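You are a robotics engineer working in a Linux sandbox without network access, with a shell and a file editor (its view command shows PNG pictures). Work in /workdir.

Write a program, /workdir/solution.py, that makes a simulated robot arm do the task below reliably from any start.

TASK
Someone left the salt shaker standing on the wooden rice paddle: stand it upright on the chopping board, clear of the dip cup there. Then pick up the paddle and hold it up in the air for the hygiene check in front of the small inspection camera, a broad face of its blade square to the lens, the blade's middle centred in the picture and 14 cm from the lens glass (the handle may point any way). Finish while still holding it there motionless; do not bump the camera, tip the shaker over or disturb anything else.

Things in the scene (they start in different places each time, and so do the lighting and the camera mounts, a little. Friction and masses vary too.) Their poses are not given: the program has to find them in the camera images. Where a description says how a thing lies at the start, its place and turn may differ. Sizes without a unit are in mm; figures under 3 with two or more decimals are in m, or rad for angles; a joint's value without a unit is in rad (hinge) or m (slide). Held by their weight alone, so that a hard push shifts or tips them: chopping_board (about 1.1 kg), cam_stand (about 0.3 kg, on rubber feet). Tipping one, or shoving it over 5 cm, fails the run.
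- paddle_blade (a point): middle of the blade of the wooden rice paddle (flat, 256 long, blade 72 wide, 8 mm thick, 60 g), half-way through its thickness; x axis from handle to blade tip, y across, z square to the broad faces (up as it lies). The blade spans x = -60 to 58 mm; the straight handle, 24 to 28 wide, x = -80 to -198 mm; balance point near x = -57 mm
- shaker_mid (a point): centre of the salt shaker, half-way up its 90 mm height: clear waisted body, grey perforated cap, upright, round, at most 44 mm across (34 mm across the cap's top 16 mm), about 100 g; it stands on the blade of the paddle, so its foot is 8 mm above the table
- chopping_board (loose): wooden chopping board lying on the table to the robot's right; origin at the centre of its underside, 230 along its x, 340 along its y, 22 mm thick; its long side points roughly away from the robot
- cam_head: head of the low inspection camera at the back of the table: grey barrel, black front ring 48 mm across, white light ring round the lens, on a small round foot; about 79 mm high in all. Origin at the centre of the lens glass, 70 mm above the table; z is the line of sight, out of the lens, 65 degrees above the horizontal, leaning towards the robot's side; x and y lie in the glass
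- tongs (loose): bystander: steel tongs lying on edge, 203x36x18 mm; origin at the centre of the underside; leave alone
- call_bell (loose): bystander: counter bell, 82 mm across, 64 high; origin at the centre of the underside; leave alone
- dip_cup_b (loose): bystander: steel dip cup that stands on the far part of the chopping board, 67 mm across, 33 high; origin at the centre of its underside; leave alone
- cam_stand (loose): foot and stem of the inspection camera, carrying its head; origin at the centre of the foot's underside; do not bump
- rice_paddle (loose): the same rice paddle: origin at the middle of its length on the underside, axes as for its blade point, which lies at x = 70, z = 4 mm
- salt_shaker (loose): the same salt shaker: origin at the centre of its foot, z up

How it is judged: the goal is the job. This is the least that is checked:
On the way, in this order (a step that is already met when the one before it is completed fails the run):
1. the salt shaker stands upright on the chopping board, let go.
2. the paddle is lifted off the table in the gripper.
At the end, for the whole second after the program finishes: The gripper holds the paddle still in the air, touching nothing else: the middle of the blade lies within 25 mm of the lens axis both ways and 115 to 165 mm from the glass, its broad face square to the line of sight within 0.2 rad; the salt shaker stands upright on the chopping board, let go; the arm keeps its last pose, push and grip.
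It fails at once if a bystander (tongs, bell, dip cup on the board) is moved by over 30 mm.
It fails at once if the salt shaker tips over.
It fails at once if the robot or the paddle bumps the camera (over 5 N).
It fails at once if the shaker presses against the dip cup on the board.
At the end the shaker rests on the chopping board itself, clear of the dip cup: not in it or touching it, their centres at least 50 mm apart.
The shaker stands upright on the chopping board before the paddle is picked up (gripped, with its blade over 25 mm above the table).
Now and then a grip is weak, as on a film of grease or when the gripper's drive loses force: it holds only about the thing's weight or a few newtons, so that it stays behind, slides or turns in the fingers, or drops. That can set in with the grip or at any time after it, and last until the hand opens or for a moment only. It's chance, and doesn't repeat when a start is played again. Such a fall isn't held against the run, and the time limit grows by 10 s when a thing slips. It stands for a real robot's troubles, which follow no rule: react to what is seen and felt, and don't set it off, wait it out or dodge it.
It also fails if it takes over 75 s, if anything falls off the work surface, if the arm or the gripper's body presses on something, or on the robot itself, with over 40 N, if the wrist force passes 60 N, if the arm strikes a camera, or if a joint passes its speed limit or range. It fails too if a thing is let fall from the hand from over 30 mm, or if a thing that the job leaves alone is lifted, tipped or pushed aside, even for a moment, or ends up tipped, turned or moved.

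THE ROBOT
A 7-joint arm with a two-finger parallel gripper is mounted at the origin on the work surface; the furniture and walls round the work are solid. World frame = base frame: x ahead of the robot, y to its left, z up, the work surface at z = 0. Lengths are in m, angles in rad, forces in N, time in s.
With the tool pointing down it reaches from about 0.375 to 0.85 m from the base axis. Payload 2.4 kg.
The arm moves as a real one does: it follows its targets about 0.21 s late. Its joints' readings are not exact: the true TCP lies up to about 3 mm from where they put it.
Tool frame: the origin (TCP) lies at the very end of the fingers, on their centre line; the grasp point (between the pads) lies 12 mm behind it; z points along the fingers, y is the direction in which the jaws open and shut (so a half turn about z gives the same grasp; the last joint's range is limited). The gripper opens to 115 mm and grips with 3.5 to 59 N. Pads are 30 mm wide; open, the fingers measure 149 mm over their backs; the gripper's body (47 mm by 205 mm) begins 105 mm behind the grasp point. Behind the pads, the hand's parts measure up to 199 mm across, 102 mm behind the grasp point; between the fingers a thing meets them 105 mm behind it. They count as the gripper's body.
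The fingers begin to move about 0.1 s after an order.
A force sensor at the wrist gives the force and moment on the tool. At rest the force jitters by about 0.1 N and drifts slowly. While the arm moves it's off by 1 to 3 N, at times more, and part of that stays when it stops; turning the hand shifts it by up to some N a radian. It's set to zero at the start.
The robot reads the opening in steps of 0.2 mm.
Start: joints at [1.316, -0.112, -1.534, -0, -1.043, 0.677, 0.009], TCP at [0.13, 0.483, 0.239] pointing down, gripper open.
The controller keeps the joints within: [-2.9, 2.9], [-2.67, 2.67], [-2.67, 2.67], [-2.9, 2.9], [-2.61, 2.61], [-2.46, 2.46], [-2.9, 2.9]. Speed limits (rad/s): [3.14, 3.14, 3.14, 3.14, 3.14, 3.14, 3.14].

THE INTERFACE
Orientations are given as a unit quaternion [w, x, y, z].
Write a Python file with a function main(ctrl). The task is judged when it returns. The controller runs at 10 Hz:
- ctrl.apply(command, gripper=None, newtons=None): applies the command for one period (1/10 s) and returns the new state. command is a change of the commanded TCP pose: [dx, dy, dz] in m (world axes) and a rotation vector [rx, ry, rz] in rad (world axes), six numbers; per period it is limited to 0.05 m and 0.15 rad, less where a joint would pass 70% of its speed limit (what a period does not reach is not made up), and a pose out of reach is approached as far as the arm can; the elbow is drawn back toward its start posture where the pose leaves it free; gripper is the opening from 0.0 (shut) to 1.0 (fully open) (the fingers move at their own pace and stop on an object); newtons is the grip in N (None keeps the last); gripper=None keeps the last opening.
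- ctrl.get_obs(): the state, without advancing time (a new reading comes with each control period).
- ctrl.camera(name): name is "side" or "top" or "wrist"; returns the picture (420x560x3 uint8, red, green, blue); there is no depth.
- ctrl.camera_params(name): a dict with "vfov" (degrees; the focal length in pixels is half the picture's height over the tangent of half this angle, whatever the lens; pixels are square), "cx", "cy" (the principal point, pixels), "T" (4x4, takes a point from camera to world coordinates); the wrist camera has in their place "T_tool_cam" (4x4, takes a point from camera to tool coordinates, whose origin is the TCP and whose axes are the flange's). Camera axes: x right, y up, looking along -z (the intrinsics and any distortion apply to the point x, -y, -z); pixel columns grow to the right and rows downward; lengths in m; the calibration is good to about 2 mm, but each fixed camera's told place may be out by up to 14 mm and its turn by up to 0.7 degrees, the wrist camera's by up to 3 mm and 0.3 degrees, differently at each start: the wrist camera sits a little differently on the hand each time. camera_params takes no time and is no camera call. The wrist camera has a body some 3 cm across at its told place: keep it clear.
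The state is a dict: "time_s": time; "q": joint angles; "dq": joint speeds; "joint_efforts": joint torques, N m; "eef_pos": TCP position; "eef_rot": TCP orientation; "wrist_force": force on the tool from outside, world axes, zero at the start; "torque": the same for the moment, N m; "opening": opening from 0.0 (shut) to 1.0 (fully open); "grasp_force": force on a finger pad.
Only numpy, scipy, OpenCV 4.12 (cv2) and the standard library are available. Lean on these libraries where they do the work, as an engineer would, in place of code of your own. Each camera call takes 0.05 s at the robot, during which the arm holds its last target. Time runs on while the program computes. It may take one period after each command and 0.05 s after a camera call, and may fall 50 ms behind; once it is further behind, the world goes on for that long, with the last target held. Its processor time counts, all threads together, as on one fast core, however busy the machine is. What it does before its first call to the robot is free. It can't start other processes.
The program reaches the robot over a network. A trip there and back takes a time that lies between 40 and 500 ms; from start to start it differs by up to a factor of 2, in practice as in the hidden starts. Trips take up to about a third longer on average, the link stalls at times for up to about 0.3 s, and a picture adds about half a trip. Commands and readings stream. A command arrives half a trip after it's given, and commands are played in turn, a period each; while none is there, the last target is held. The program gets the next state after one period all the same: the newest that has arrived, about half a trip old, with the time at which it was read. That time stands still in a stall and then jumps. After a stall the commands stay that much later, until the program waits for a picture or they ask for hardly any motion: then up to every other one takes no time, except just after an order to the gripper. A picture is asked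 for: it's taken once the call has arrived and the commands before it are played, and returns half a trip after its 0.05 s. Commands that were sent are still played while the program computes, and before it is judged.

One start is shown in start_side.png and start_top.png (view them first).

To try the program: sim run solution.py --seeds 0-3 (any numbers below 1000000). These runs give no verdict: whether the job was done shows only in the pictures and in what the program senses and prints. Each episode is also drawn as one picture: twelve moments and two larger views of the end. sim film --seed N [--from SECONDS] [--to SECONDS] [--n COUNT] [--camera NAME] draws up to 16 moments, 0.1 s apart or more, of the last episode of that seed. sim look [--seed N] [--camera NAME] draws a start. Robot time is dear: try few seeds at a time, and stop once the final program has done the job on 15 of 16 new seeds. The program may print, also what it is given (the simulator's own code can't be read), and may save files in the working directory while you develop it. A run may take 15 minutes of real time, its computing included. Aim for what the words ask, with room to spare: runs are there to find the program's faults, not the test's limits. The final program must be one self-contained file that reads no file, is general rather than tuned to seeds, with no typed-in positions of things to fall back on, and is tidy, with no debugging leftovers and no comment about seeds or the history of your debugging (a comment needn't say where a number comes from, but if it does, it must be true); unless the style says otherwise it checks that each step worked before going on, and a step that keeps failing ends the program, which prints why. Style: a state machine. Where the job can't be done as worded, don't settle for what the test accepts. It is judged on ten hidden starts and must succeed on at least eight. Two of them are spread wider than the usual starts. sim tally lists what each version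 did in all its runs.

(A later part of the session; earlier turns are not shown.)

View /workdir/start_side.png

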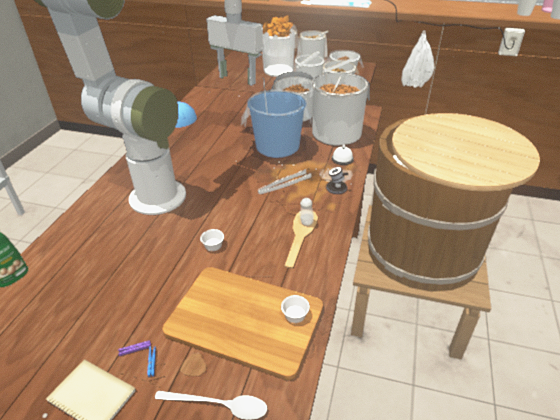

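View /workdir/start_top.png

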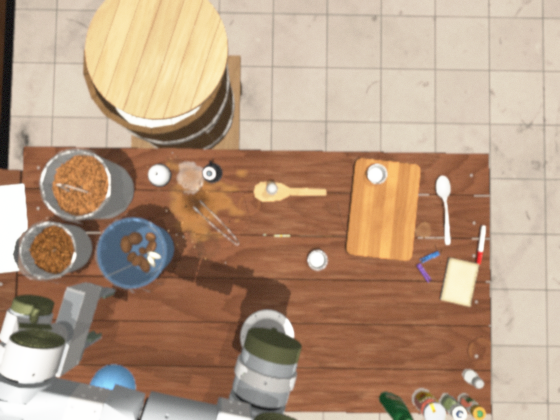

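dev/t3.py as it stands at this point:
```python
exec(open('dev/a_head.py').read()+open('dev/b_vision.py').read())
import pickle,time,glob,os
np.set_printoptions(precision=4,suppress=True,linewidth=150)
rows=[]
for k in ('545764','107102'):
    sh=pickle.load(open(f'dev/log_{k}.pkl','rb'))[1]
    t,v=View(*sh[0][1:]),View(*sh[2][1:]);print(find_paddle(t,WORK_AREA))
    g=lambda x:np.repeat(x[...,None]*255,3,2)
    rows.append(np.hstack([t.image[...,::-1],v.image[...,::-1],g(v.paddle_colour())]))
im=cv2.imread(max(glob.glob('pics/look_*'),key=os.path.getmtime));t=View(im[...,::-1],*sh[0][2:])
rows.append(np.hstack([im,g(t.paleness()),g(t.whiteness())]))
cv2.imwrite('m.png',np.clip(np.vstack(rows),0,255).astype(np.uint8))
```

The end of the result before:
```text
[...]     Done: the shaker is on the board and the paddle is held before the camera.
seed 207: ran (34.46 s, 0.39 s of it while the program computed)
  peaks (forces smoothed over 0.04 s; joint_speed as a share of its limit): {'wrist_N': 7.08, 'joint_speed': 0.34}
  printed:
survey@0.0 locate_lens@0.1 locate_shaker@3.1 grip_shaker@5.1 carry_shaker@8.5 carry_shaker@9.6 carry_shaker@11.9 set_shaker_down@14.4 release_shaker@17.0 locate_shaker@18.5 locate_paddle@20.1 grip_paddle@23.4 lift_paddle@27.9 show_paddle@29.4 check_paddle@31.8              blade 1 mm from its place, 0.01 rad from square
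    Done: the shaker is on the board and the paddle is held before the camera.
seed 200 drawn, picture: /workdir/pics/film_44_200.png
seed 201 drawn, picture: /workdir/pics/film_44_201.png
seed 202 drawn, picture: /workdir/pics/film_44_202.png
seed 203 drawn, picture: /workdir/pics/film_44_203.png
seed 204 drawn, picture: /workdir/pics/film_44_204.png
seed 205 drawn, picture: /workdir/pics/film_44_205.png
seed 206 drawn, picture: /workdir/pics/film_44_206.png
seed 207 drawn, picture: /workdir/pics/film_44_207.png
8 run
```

```bash
cd /workdir; sim film --seed 205 --from 26 --to 29 --n 12 --camera wrist; sim film --seed 205 --from 35.2 --to 37.4 --n 12 --camera wrist; sim film --seed 205 --from 43.2 --to 46 --n 12 --camera wrist; python3 -c "
import cv2,numpy as np,glob
cv2.imwrite('m.png',np.vstack([cv2.imread(n) for n in sorted(glob.glob('pics/part_*_205.png'))]))"
```

View /workdir/m.png

```text
picture: /workdir/pics/part_5_205.png
picture: /workdir/pics/part_6_205.png
picture: /workdir/pics/part_7_205.png
```

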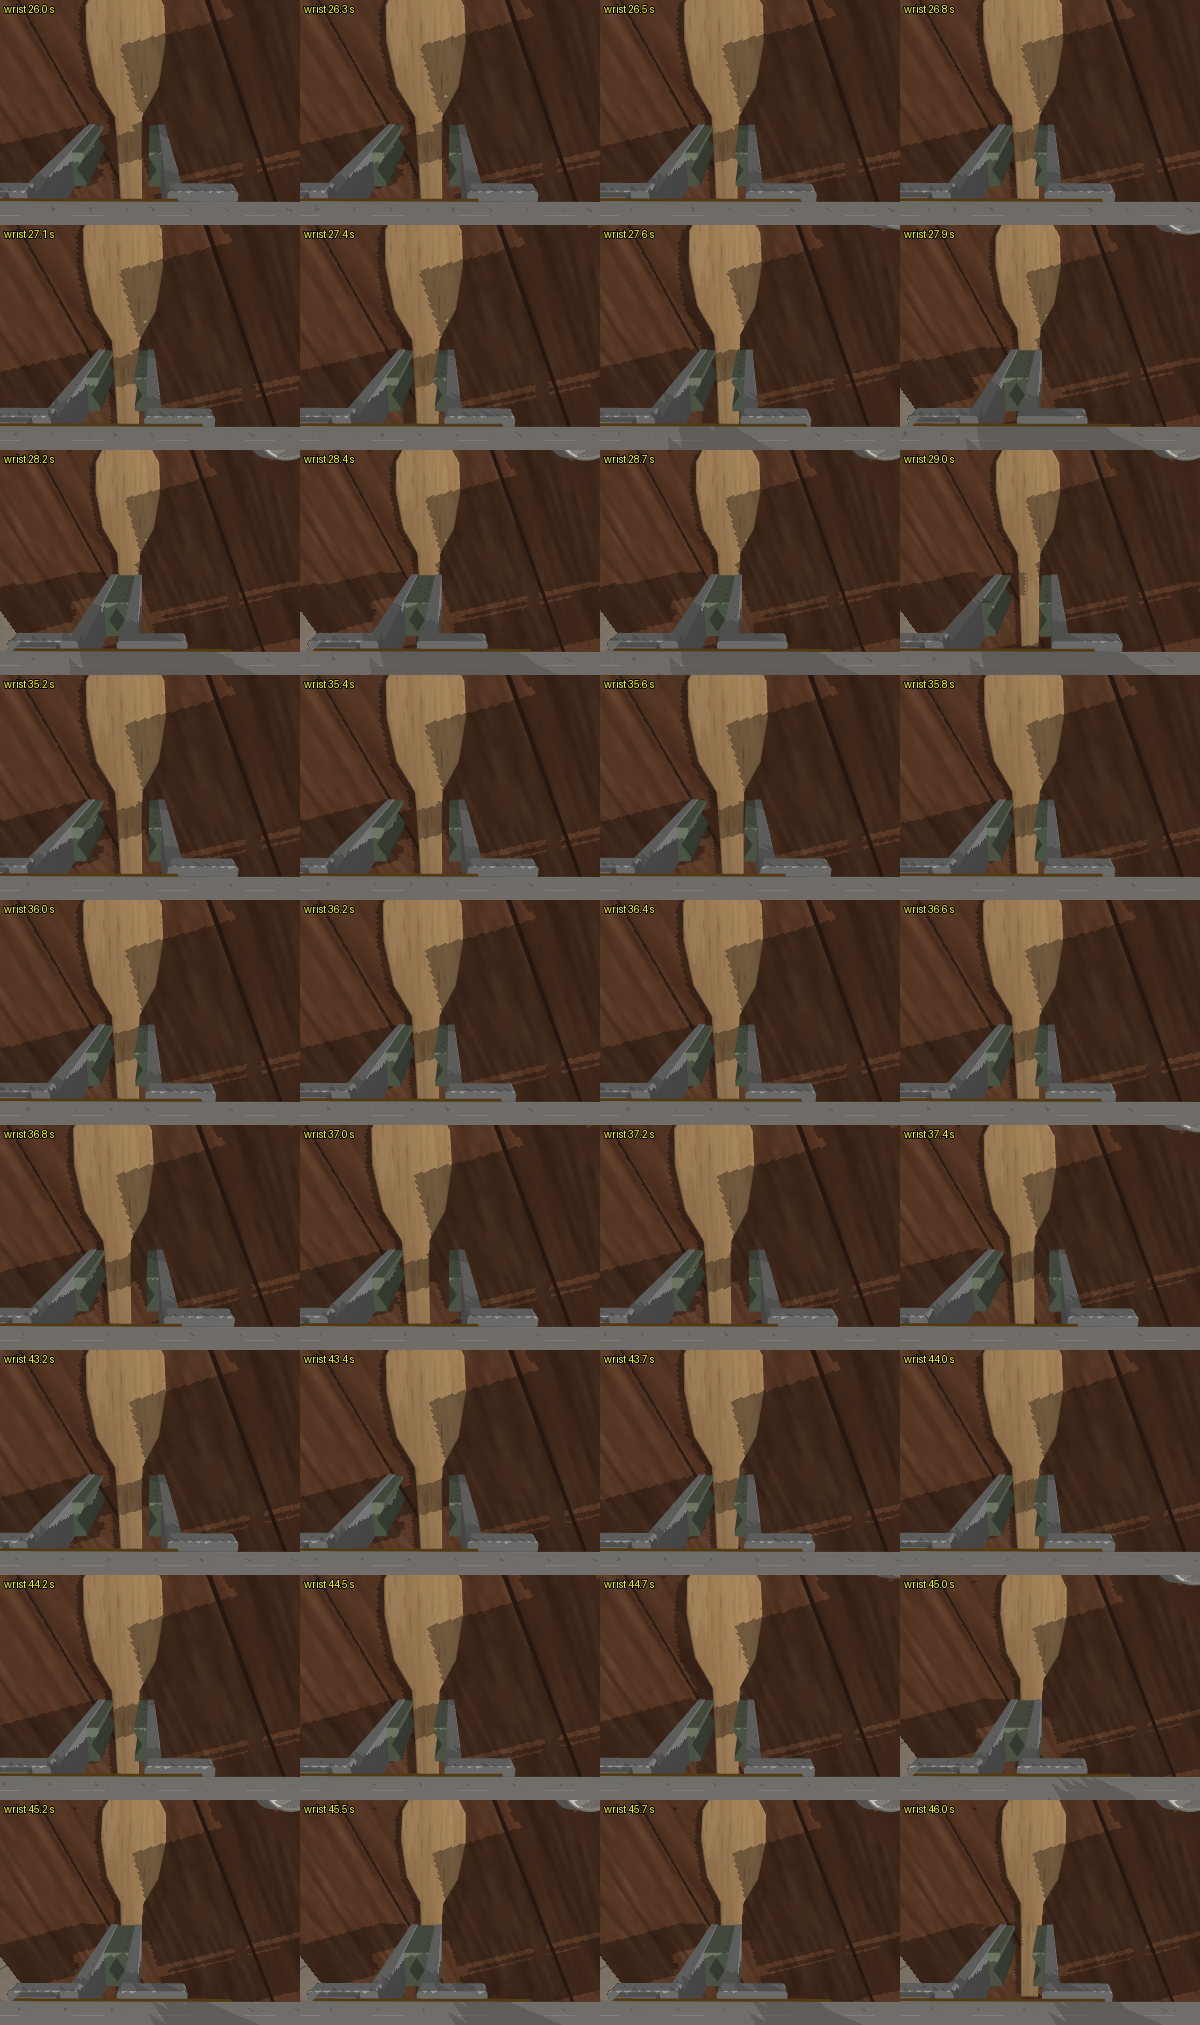

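```bash
cd /workdir; sim run dev/run.py --seeds 205 > out.txt; grep -vE "Flat\(pos|Lens\(|^ +cap \[|match|ring" out.txt;  python3 - <<'E'
import pickle,numpy as np,re
np.set_printoptions(precision=4,suppress=True,linewidth=170)
k=re.search(r'log (\d+)',open('out.txt').read())[1]
log,sh=pickle.load(open(f'dev/log_{k}.pkl','rb'))
for o,c,k in log:
    if o['eef_pos'][2]<.0035: print(round(o['time_s'],2),c[2].round(4),k,o['eef_pos'],o['wrist_force'].round(1),round(o['opening']*115,1),round(o['grasp_force'],1))
E
```

```text
seed 205: ran (35.54 s, 0.29 s of it while the program computed)
  peaks (forces smoothed over 0.04 s; joint_speed as a share of its limit): {'wrist_N': 11.89, 'joint_speed': 0.53}
  printed:
      0.0 s  survey
      0.1 s  locate_lens
      2.9 s  locate_shaker
      5.8 s  grip_shaker
        gap 0.04179569892473118 24.99945643125102
      9.2 s  carry_shaker
     10.4 s  carry_shaker
     11.8 s  carry_shaker
     14.2 s  set_shaker_down
       touch [ 0.4213 -0.4167  0.0418] [ 0.4209 -0.4165  0.0406] [-0.8487 -0.249   1.0131]
     16.7 s  release_shaker
     18.2 s  locate_shaker
        None
     19.7 s  locate_paddle
        clutter {-0.096: 0.03, -0.12: 0.03, -0.145: 0.03, -0.17: 0.03}
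     22.0 s  grip_paddle
       touch [ 0.4759 -0.0919  0.0014] [ 0.4753 -0.0915 -0.0006] [-2.1956  0.5816  6.7511]
        gap 0.026290842872008325 34.44351206488183 [ 1.1422 -0.8191  2.3179]
     26.7 s  lift_paddle
       held [-0.0014  0.0023  0.     -0.0089  0.0132] 0.9968847352024922
        gap 0.02612231182795699 34.166020647520554
     28.2 s  show_paddle
     32.5 s  check_paddle
       held [-0.0018  0.0025  0.     -0.0157  0.0146] 0.9382407985028073
        gap 0.02612231182795699 34.14892605966713
             blade 0 mm from its place, 0.01 rad from square
       held [-0.0018  0.0025  0.     -0.0166  0.0148] 0.9781659388646288
        gap 0.02612231182795699 34.16297396948494
    Done: the shaker is on the board and the paddle is held before the camera.
    log 579621 margin [1.58 2.13 0.65 2.5  1.5  1.78 1.08] qend [ 0.92 -0.49 -2.01 -0.4  -1.09  0.36 -0.41]
seed 205 drawn, picture: /workdir/pics/film_45_205.png
1 run
24.89 -0.0004 {} [ 0.4757 -0.0918  0.0034] [-0.5  0.2 -0.4] 48.0 0.0
25.0 -0.0004 {} [ 0.4757 -0.0918  0.0029] [-0.5  0.3 -0.5] 48.0 0.0
25.09 -0.0004 {} [ 0.4756 -0.0918  0.0026] [-0.5  0.4 -0.5] 48.0 0.0
25.19 -0.0004 {} [ 0.4756 -0.0918  0.0022] [-0.6  0.2 -0.4] 48.0 0.0
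25.29 -0.0004 {} [ 0.4757 -0.0918  0.0018] [-0.5  0.2 -0.3] 48.0 0.0
25.39 -0.0004 {} [ 0.4757 -0.0918  0.0015] [-0.9  0.3  0.1] 48.0 0.0
25.49 -0.0004 {} [ 0.4759 -0.0919  0.0015] [-1.   0.1  0.7] 48.0 0.2
25.58 -0.0004 {} [ 0.4759 -0.0919  0.0014] [-2.2  0.6  6.8] 48.0 3.5
25.69 0.0032 {} [ 0.4759 -0.0919  0.0014] [-2.9  0.8  8.6] 48.0 4.4
25.79 0.0 {} [ 0.4759 -0.0919  0.0014] [-3.6  1.  11.2] 48.0 5.8
25.89 0.0 {} [ 0.4759 -0.0919  0.0014] [-3.5  1.  11.6] 48.0 5.9
25.99 0.0 {} [ 0.4759 -0.0919  0.0014] [-3.6  1.  11.7] 48.0 5.9
26.09 0.0 {'gripper': 0.0, 'newtons': 28.0} [ 0.4759 -0.0919  0.0014] [-3.5  1.  11.5] 48.0 6.0
26.19 0.0 {} [ 0.4759 -0.0919  0.0014] [-3.5  1.  11.5] 48.0 5.9
26.29 0.0 {} [ 0.4777 -0.0926  0.0013] [ 1.2 -0.6  6. ] 41.3 3.3
26.38 0.0 {} [ 0.4777 -0.0923  0.0013] [ 2.  -0.5  3.6] 30.7 1.9
26.49 0.0 {} [ 0.4776 -0.0924  0.0013] [ 1.2 -0.9  4.4] 26.3 34.6
26.59 0.0 {} [ 0.4776 -0.0924  0.0013] [ 1.2 -0.9  4.6] 26.3 34.6
26.69 0.0 {} [ 0.4774 -0.0923  0.0013] [ 1.1 -0.8  2.3] 26.3 34.4
26.79 0.0005 {} [ 0.476  -0.0919  0.0014] [ 0.5 -0.1  0.9] 26.3 34.3
26.89 0.0019 {} [ 0.4748 -0.0917  0.0015] [-0.2 -0.  -0.6] 26.3 34.2
26.99 0.0042 {} [ 0.4738 -0.0915  0.0016] [-0.8  0.1 -1.1] 26.1 34.2
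27.09 0.0065 {} [ 0.4738 -0.0915  0.0023] [-0.6  0.2 -1.3] 26.1 34.2
```

```bash
cd /workdir; grep -v '#DBG' dev/full.py | cmp - solution.py && echo same; sim run solution.py --seeds 208-215 > f2.txt; awk '/^ +[0-9.]+ s  /{printf "%s@%s ", $3,$1; next}{print}' f2.txt; sim tally
```

```text
same
seed 208: ran (34.3 s, 0.47 s of it while the program computed)
  peaks (forces smoothed over 0.04 s; joint_speed as a share of its limit): {'wrist_N': 8.97, 'joint_speed': 0.43}
  printed:
survey@0.0 locate_lens@0.1 locate_shaker@3.2 grip_shaker@5.3 carry_shaker@8.5 carry_shaker@9.7 carry_shaker@12.0 set_shaker_down@14.4 release_shaker@17.0 locate_shaker@18.5 locate_paddle@20.1 grip_paddle@22.6 lift_paddle@27.2 show_paddle@28.6 check_paddle@31.7              blade 1 mm from its place, 0.00 rad from square
    Done: the shaker is on the board and the paddle is held before the camera.
seed 209: ran (36.67 s, 0.37 s of it while the program computed)
  peaks (forces smoothed over 0.04 s; joint_speed as a share of its limit): {'wrist_N': 9.75, 'joint_speed': 0.35}
  printed:
survey@0.0 locate_lens@0.2 locate_shaker@3.4 grip_shaker@6.0 carry_shaker@9.4 carry_shaker@10.6 carry_shaker@12.6 set_shaker_down@15.1 release_shaker@17.8 locate_shaker@19.4 locate_paddle@21.0 grip_paddle@23.5 lift_paddle@28.2 show_paddle@29.8 check_paddle@33.9              blade 1 mm from its place, 0.01 rad from square
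    Done: the shaker is on the board and the paddle is held before the camera.
seed 210: ran (36.03 s, 0.57 s of it while the program computed)
  peaks (forces smoothed over 0.04 s; joint_speed as a share of its limit): {'wrist_N': 10.03, 'joint_speed': 0.43}
  printed:
survey@0.0 locate_lens@0.1 locate_shaker@3.2 grip_shaker@5.7 carry_shaker@9.2 carry_shaker@10.4 carry_shaker@12.4 set_shaker_down@14.8 release_shaker@17.4 locate_shaker@18.9 locate_paddle@20.5 grip_paddle@22.9 lift_paddle@27.6 show_paddle@29.1 check_paddle@33.4              blade 1 mm from its place, 0.01 rad from square
    Done: the shaker is on the board and the paddle is held before the camera.
seed 211: ran (36.73 s, 0.39 s of it while the program computed)
  peaks (forces smoothed over 0.04 s; joint_speed as a share of its limit): {'wrist_N': 11.94, 'joint_speed': 0.56}
  printed:
survey@0.0 locate_lens@0.1 locate_shaker@3.4 grip_shaker@5.8 carry_shaker@9.3 carry_shaker@10.5 carry_shaker@12.4 set_shaker_down@14.8 release_shaker@17.5 locate_shaker@18.9 locate_paddle@20.4 grip_paddle@22.9 lift_paddle@27.6 show_paddle@29.1 check_paddle@33.8              blade 1 mm from its place, 0.01 rad from square
    Done: the shaker is on the board and the paddle is held before the camera.
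seed 212: ran (35.48 s, 0.47 s of it while the program computed)
  peaks (forces smoothed over 0.04 s; joint_speed as a share of its limit): {'wrist_N': 9.31, 'joint_speed': 0.4}
  printed:
survey@0.0 locate_lens@0.1 locate_shaker@3.3 grip_shaker@6.2 carry_shaker@9.6 carry_shaker@10.8 carry_shaker@12.0 set_shaker_down@14.4 release_shaker@17.2 locate_shaker@18.8 locate_paddle@20.4 grip_paddle@22.5 lift_paddle@27.2 show_paddle@28.7 check_paddle@32.9              blade 2 mm from its place, 0.02 rad from square
    Done: the shaker is on the board and the paddle is held before the camera.
seed 213: ran (35.98 s, 0.62 s of it while the program computed)
  peaks (forces smoothed over 0.04 s; joint_speed as a share of its limit): {'wrist_N': 9.52, 'joint_speed': 0.38}
  printed:
survey@0.0 locate_lens@0.1 locate_shaker@3.2 grip_shaker@5.5 carry_shaker@9.0 carry_shaker@10.2 carry_shaker@12.1 set_shaker_down@14.6 release_shaker@17.2 locate_shaker@18.8 locate_paddle@20.5 grip_paddle@23.0 lift_paddle@27.7 show_paddle@29.2 check_paddle@33.3              blade 1 mm from its place, 0.00 rad from square
    Done: the shaker is on the board and the paddle is held before the camera.
seed 214: ran (35.54 s, 0.52 s of it while the program computed)
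  peaks (forces smoothed over 0.04 s; joint_speed as a share of its limit): {'wrist_N': 8.61, 'joint_speed': 0.58}
  printed:
survey@0.0 locate_lens@0.1 locate_shaker@3.5 grip_shaker@5.8 carry_shaker@9.2 carry_shaker@10.4 carry_shaker@11.7 set_shaker_down@14.1 release_shaker@16.8 locate_shaker@18.3 locate_paddle@19.8 grip_paddle@21.9 lift_paddle@26.6 show_paddle@28.0 check_paddle@32.8              blade 2 mm from its place, 0.01 rad from square
    Done: the shaker is on the board and the paddle is held before the camera.
seed 215: ran (34.61 s, 0.57 s of it while the program computed)
  peaks (forces smoothed over 0.04 s; joint_speed as a share of its limit): {'wrist_N': 8.54, 'joint_speed': 0.26}
  printed:
survey@0.0 locate_lens@0.2 locate_shaker@3.3 grip_shaker@5.9 carry_shaker@9.4 carry_shaker@10.6 carry_shaker@12.1 set_shaker_down@14.6 release_shaker@17.3 locate_shaker@18.8 locate_paddle@20.4 grip_paddle@22.5 lift_paddle@27.1 show_paddle@28.6 check_paddle@31.9              blade 1 mm from its place, 0.00 rad from square
    Done: the shaker is on the board and the paddle is held before the camera.
seed 208 drawn, picture: /workdir/pics/film_53_208.png
seed 209 drawn, picture: /workdir/pics/film_53_209.png
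seed 210 drawn, picture: /workdir/pics/film_53_210.png
seed 211 drawn, picture: /workdir/pics/film_53_211.png
seed 212 drawn, picture: /workdir/pics/film_53_212.png
seed 213 drawn, picture: /workdir/pics/film_53_213.png
seed 214 drawn, picture: /workdir/pics/film_53_214.png
seed 215 drawn, picture: /workdir/pics/film_53_215.png
8 run
versions 1-1: 1 runs
version 2, dev/p1.py: 1 runs, on seeds 1; peak wrist force 2 N, highest fall 0 mm, largest shift of a thing to be left alone 0 mm
version 3, dev/run.py: 1 runs, on seeds 1; peak wrist force 20 N, highest fall 0 mm, largest shift of a thing to be left alone 0 mm
version 4, dev/run.py: 1 runs, on seeds 1; peak wrist force 10 N, highest fall 0 mm, largest shift of a thing to be left alone 0 mm
version 5, dev/run.py: 4 runs, on seeds 10-13; peak wrist force 10 N, highest fall 0 mm, largest shift of a thing to be left alone 0 mm
version 6, dev/run.py: 8 runs, on seeds 14-21; peak wrist force 10 N, highest fall 19 mm, largest shift of a thing to be left alone 0 mm
version 7, dev/inj.py: 4 runs, on seeds 14-16,21; peak wrist force 12 N, highest fall 61 mm, largest shift of a thing to be left alone 0 mm
version 8, dev/inj.py: 3 runs, on seeds 14-15,21; peak wrist force 11 N, highest fall 15 mm, largest shift of a thing to be left alone 0 mm
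version 9, dev/rev.py: 2 runs, on seeds 11,21; peak wrist force 9 N, highest fall 0 mm, largest shift of a thing to be left alone 0 mm
version 10, solution.py: 8 runs, on seeds 100-107; peak wrist force 34 N, highest fall 0 mm, largest shift of a thing to be left alone 0 mm
version 11, dev/run.py: 2 runs, on seeds 102,107; peak wrist force 9 N, highest fall 0 mm, largest shift of a thing to be left alone 0 mm
version 12, solution.py as it stands: 17 runs, on seeds 106,200-215; peak wrist force 29 N, highest fall 13 mm, largest shift of a thing to be left alone 0 mm
version 13, dev/run.py: 1 runs, on seeds 205; peak wrist force 12 N, highest fall 0 mm, largest shift of a thing to be left alone 0 mm
```

```bash
cd /workdir; python3 - <<'E'
import cv2,numpy as np,glob
out=[]
for s in range(200,216):
    im=cv2.imread(glob.glob(f'pics/film_{44 if s<208 else 53}_{s}.png')[0])
    t=np.hstack([cv2.resize(im[675:,:600],(253,190)),im[800:990,720:1080]]).copy()
    cv2.putText(t,str(s),(5,180),0,.7,(0,255,0),2);out.append(t)
out+=[out[0]*0]*2
cv2.imwrite('m.png',np.vstack([np.hstack(out[i:i+3]) for i in range(0,18,3)]))
E
grep -niE "seed|debug|DBG|open\(" solution.py; python3 -m py_compile solution.py && wc -l solution.py
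```

View /workdir/m.png

```text
928 solution.py
```

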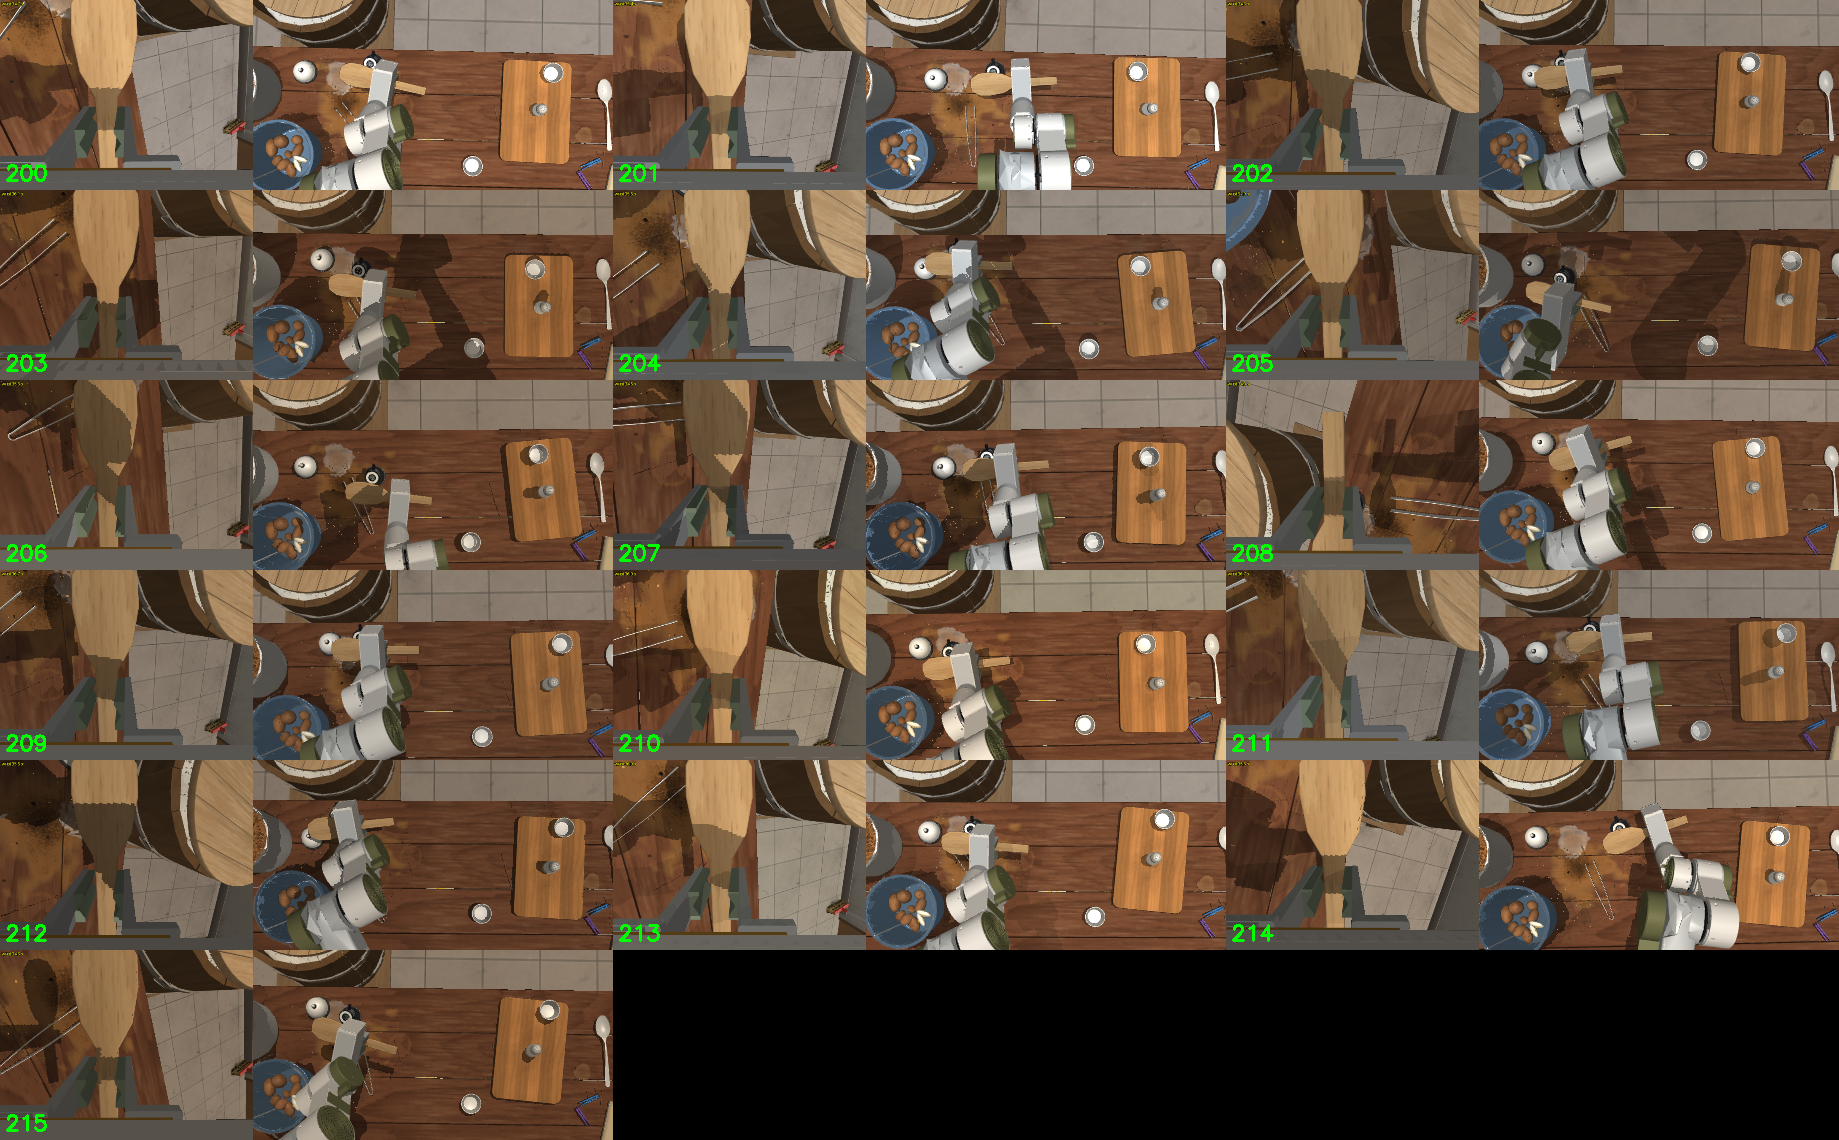

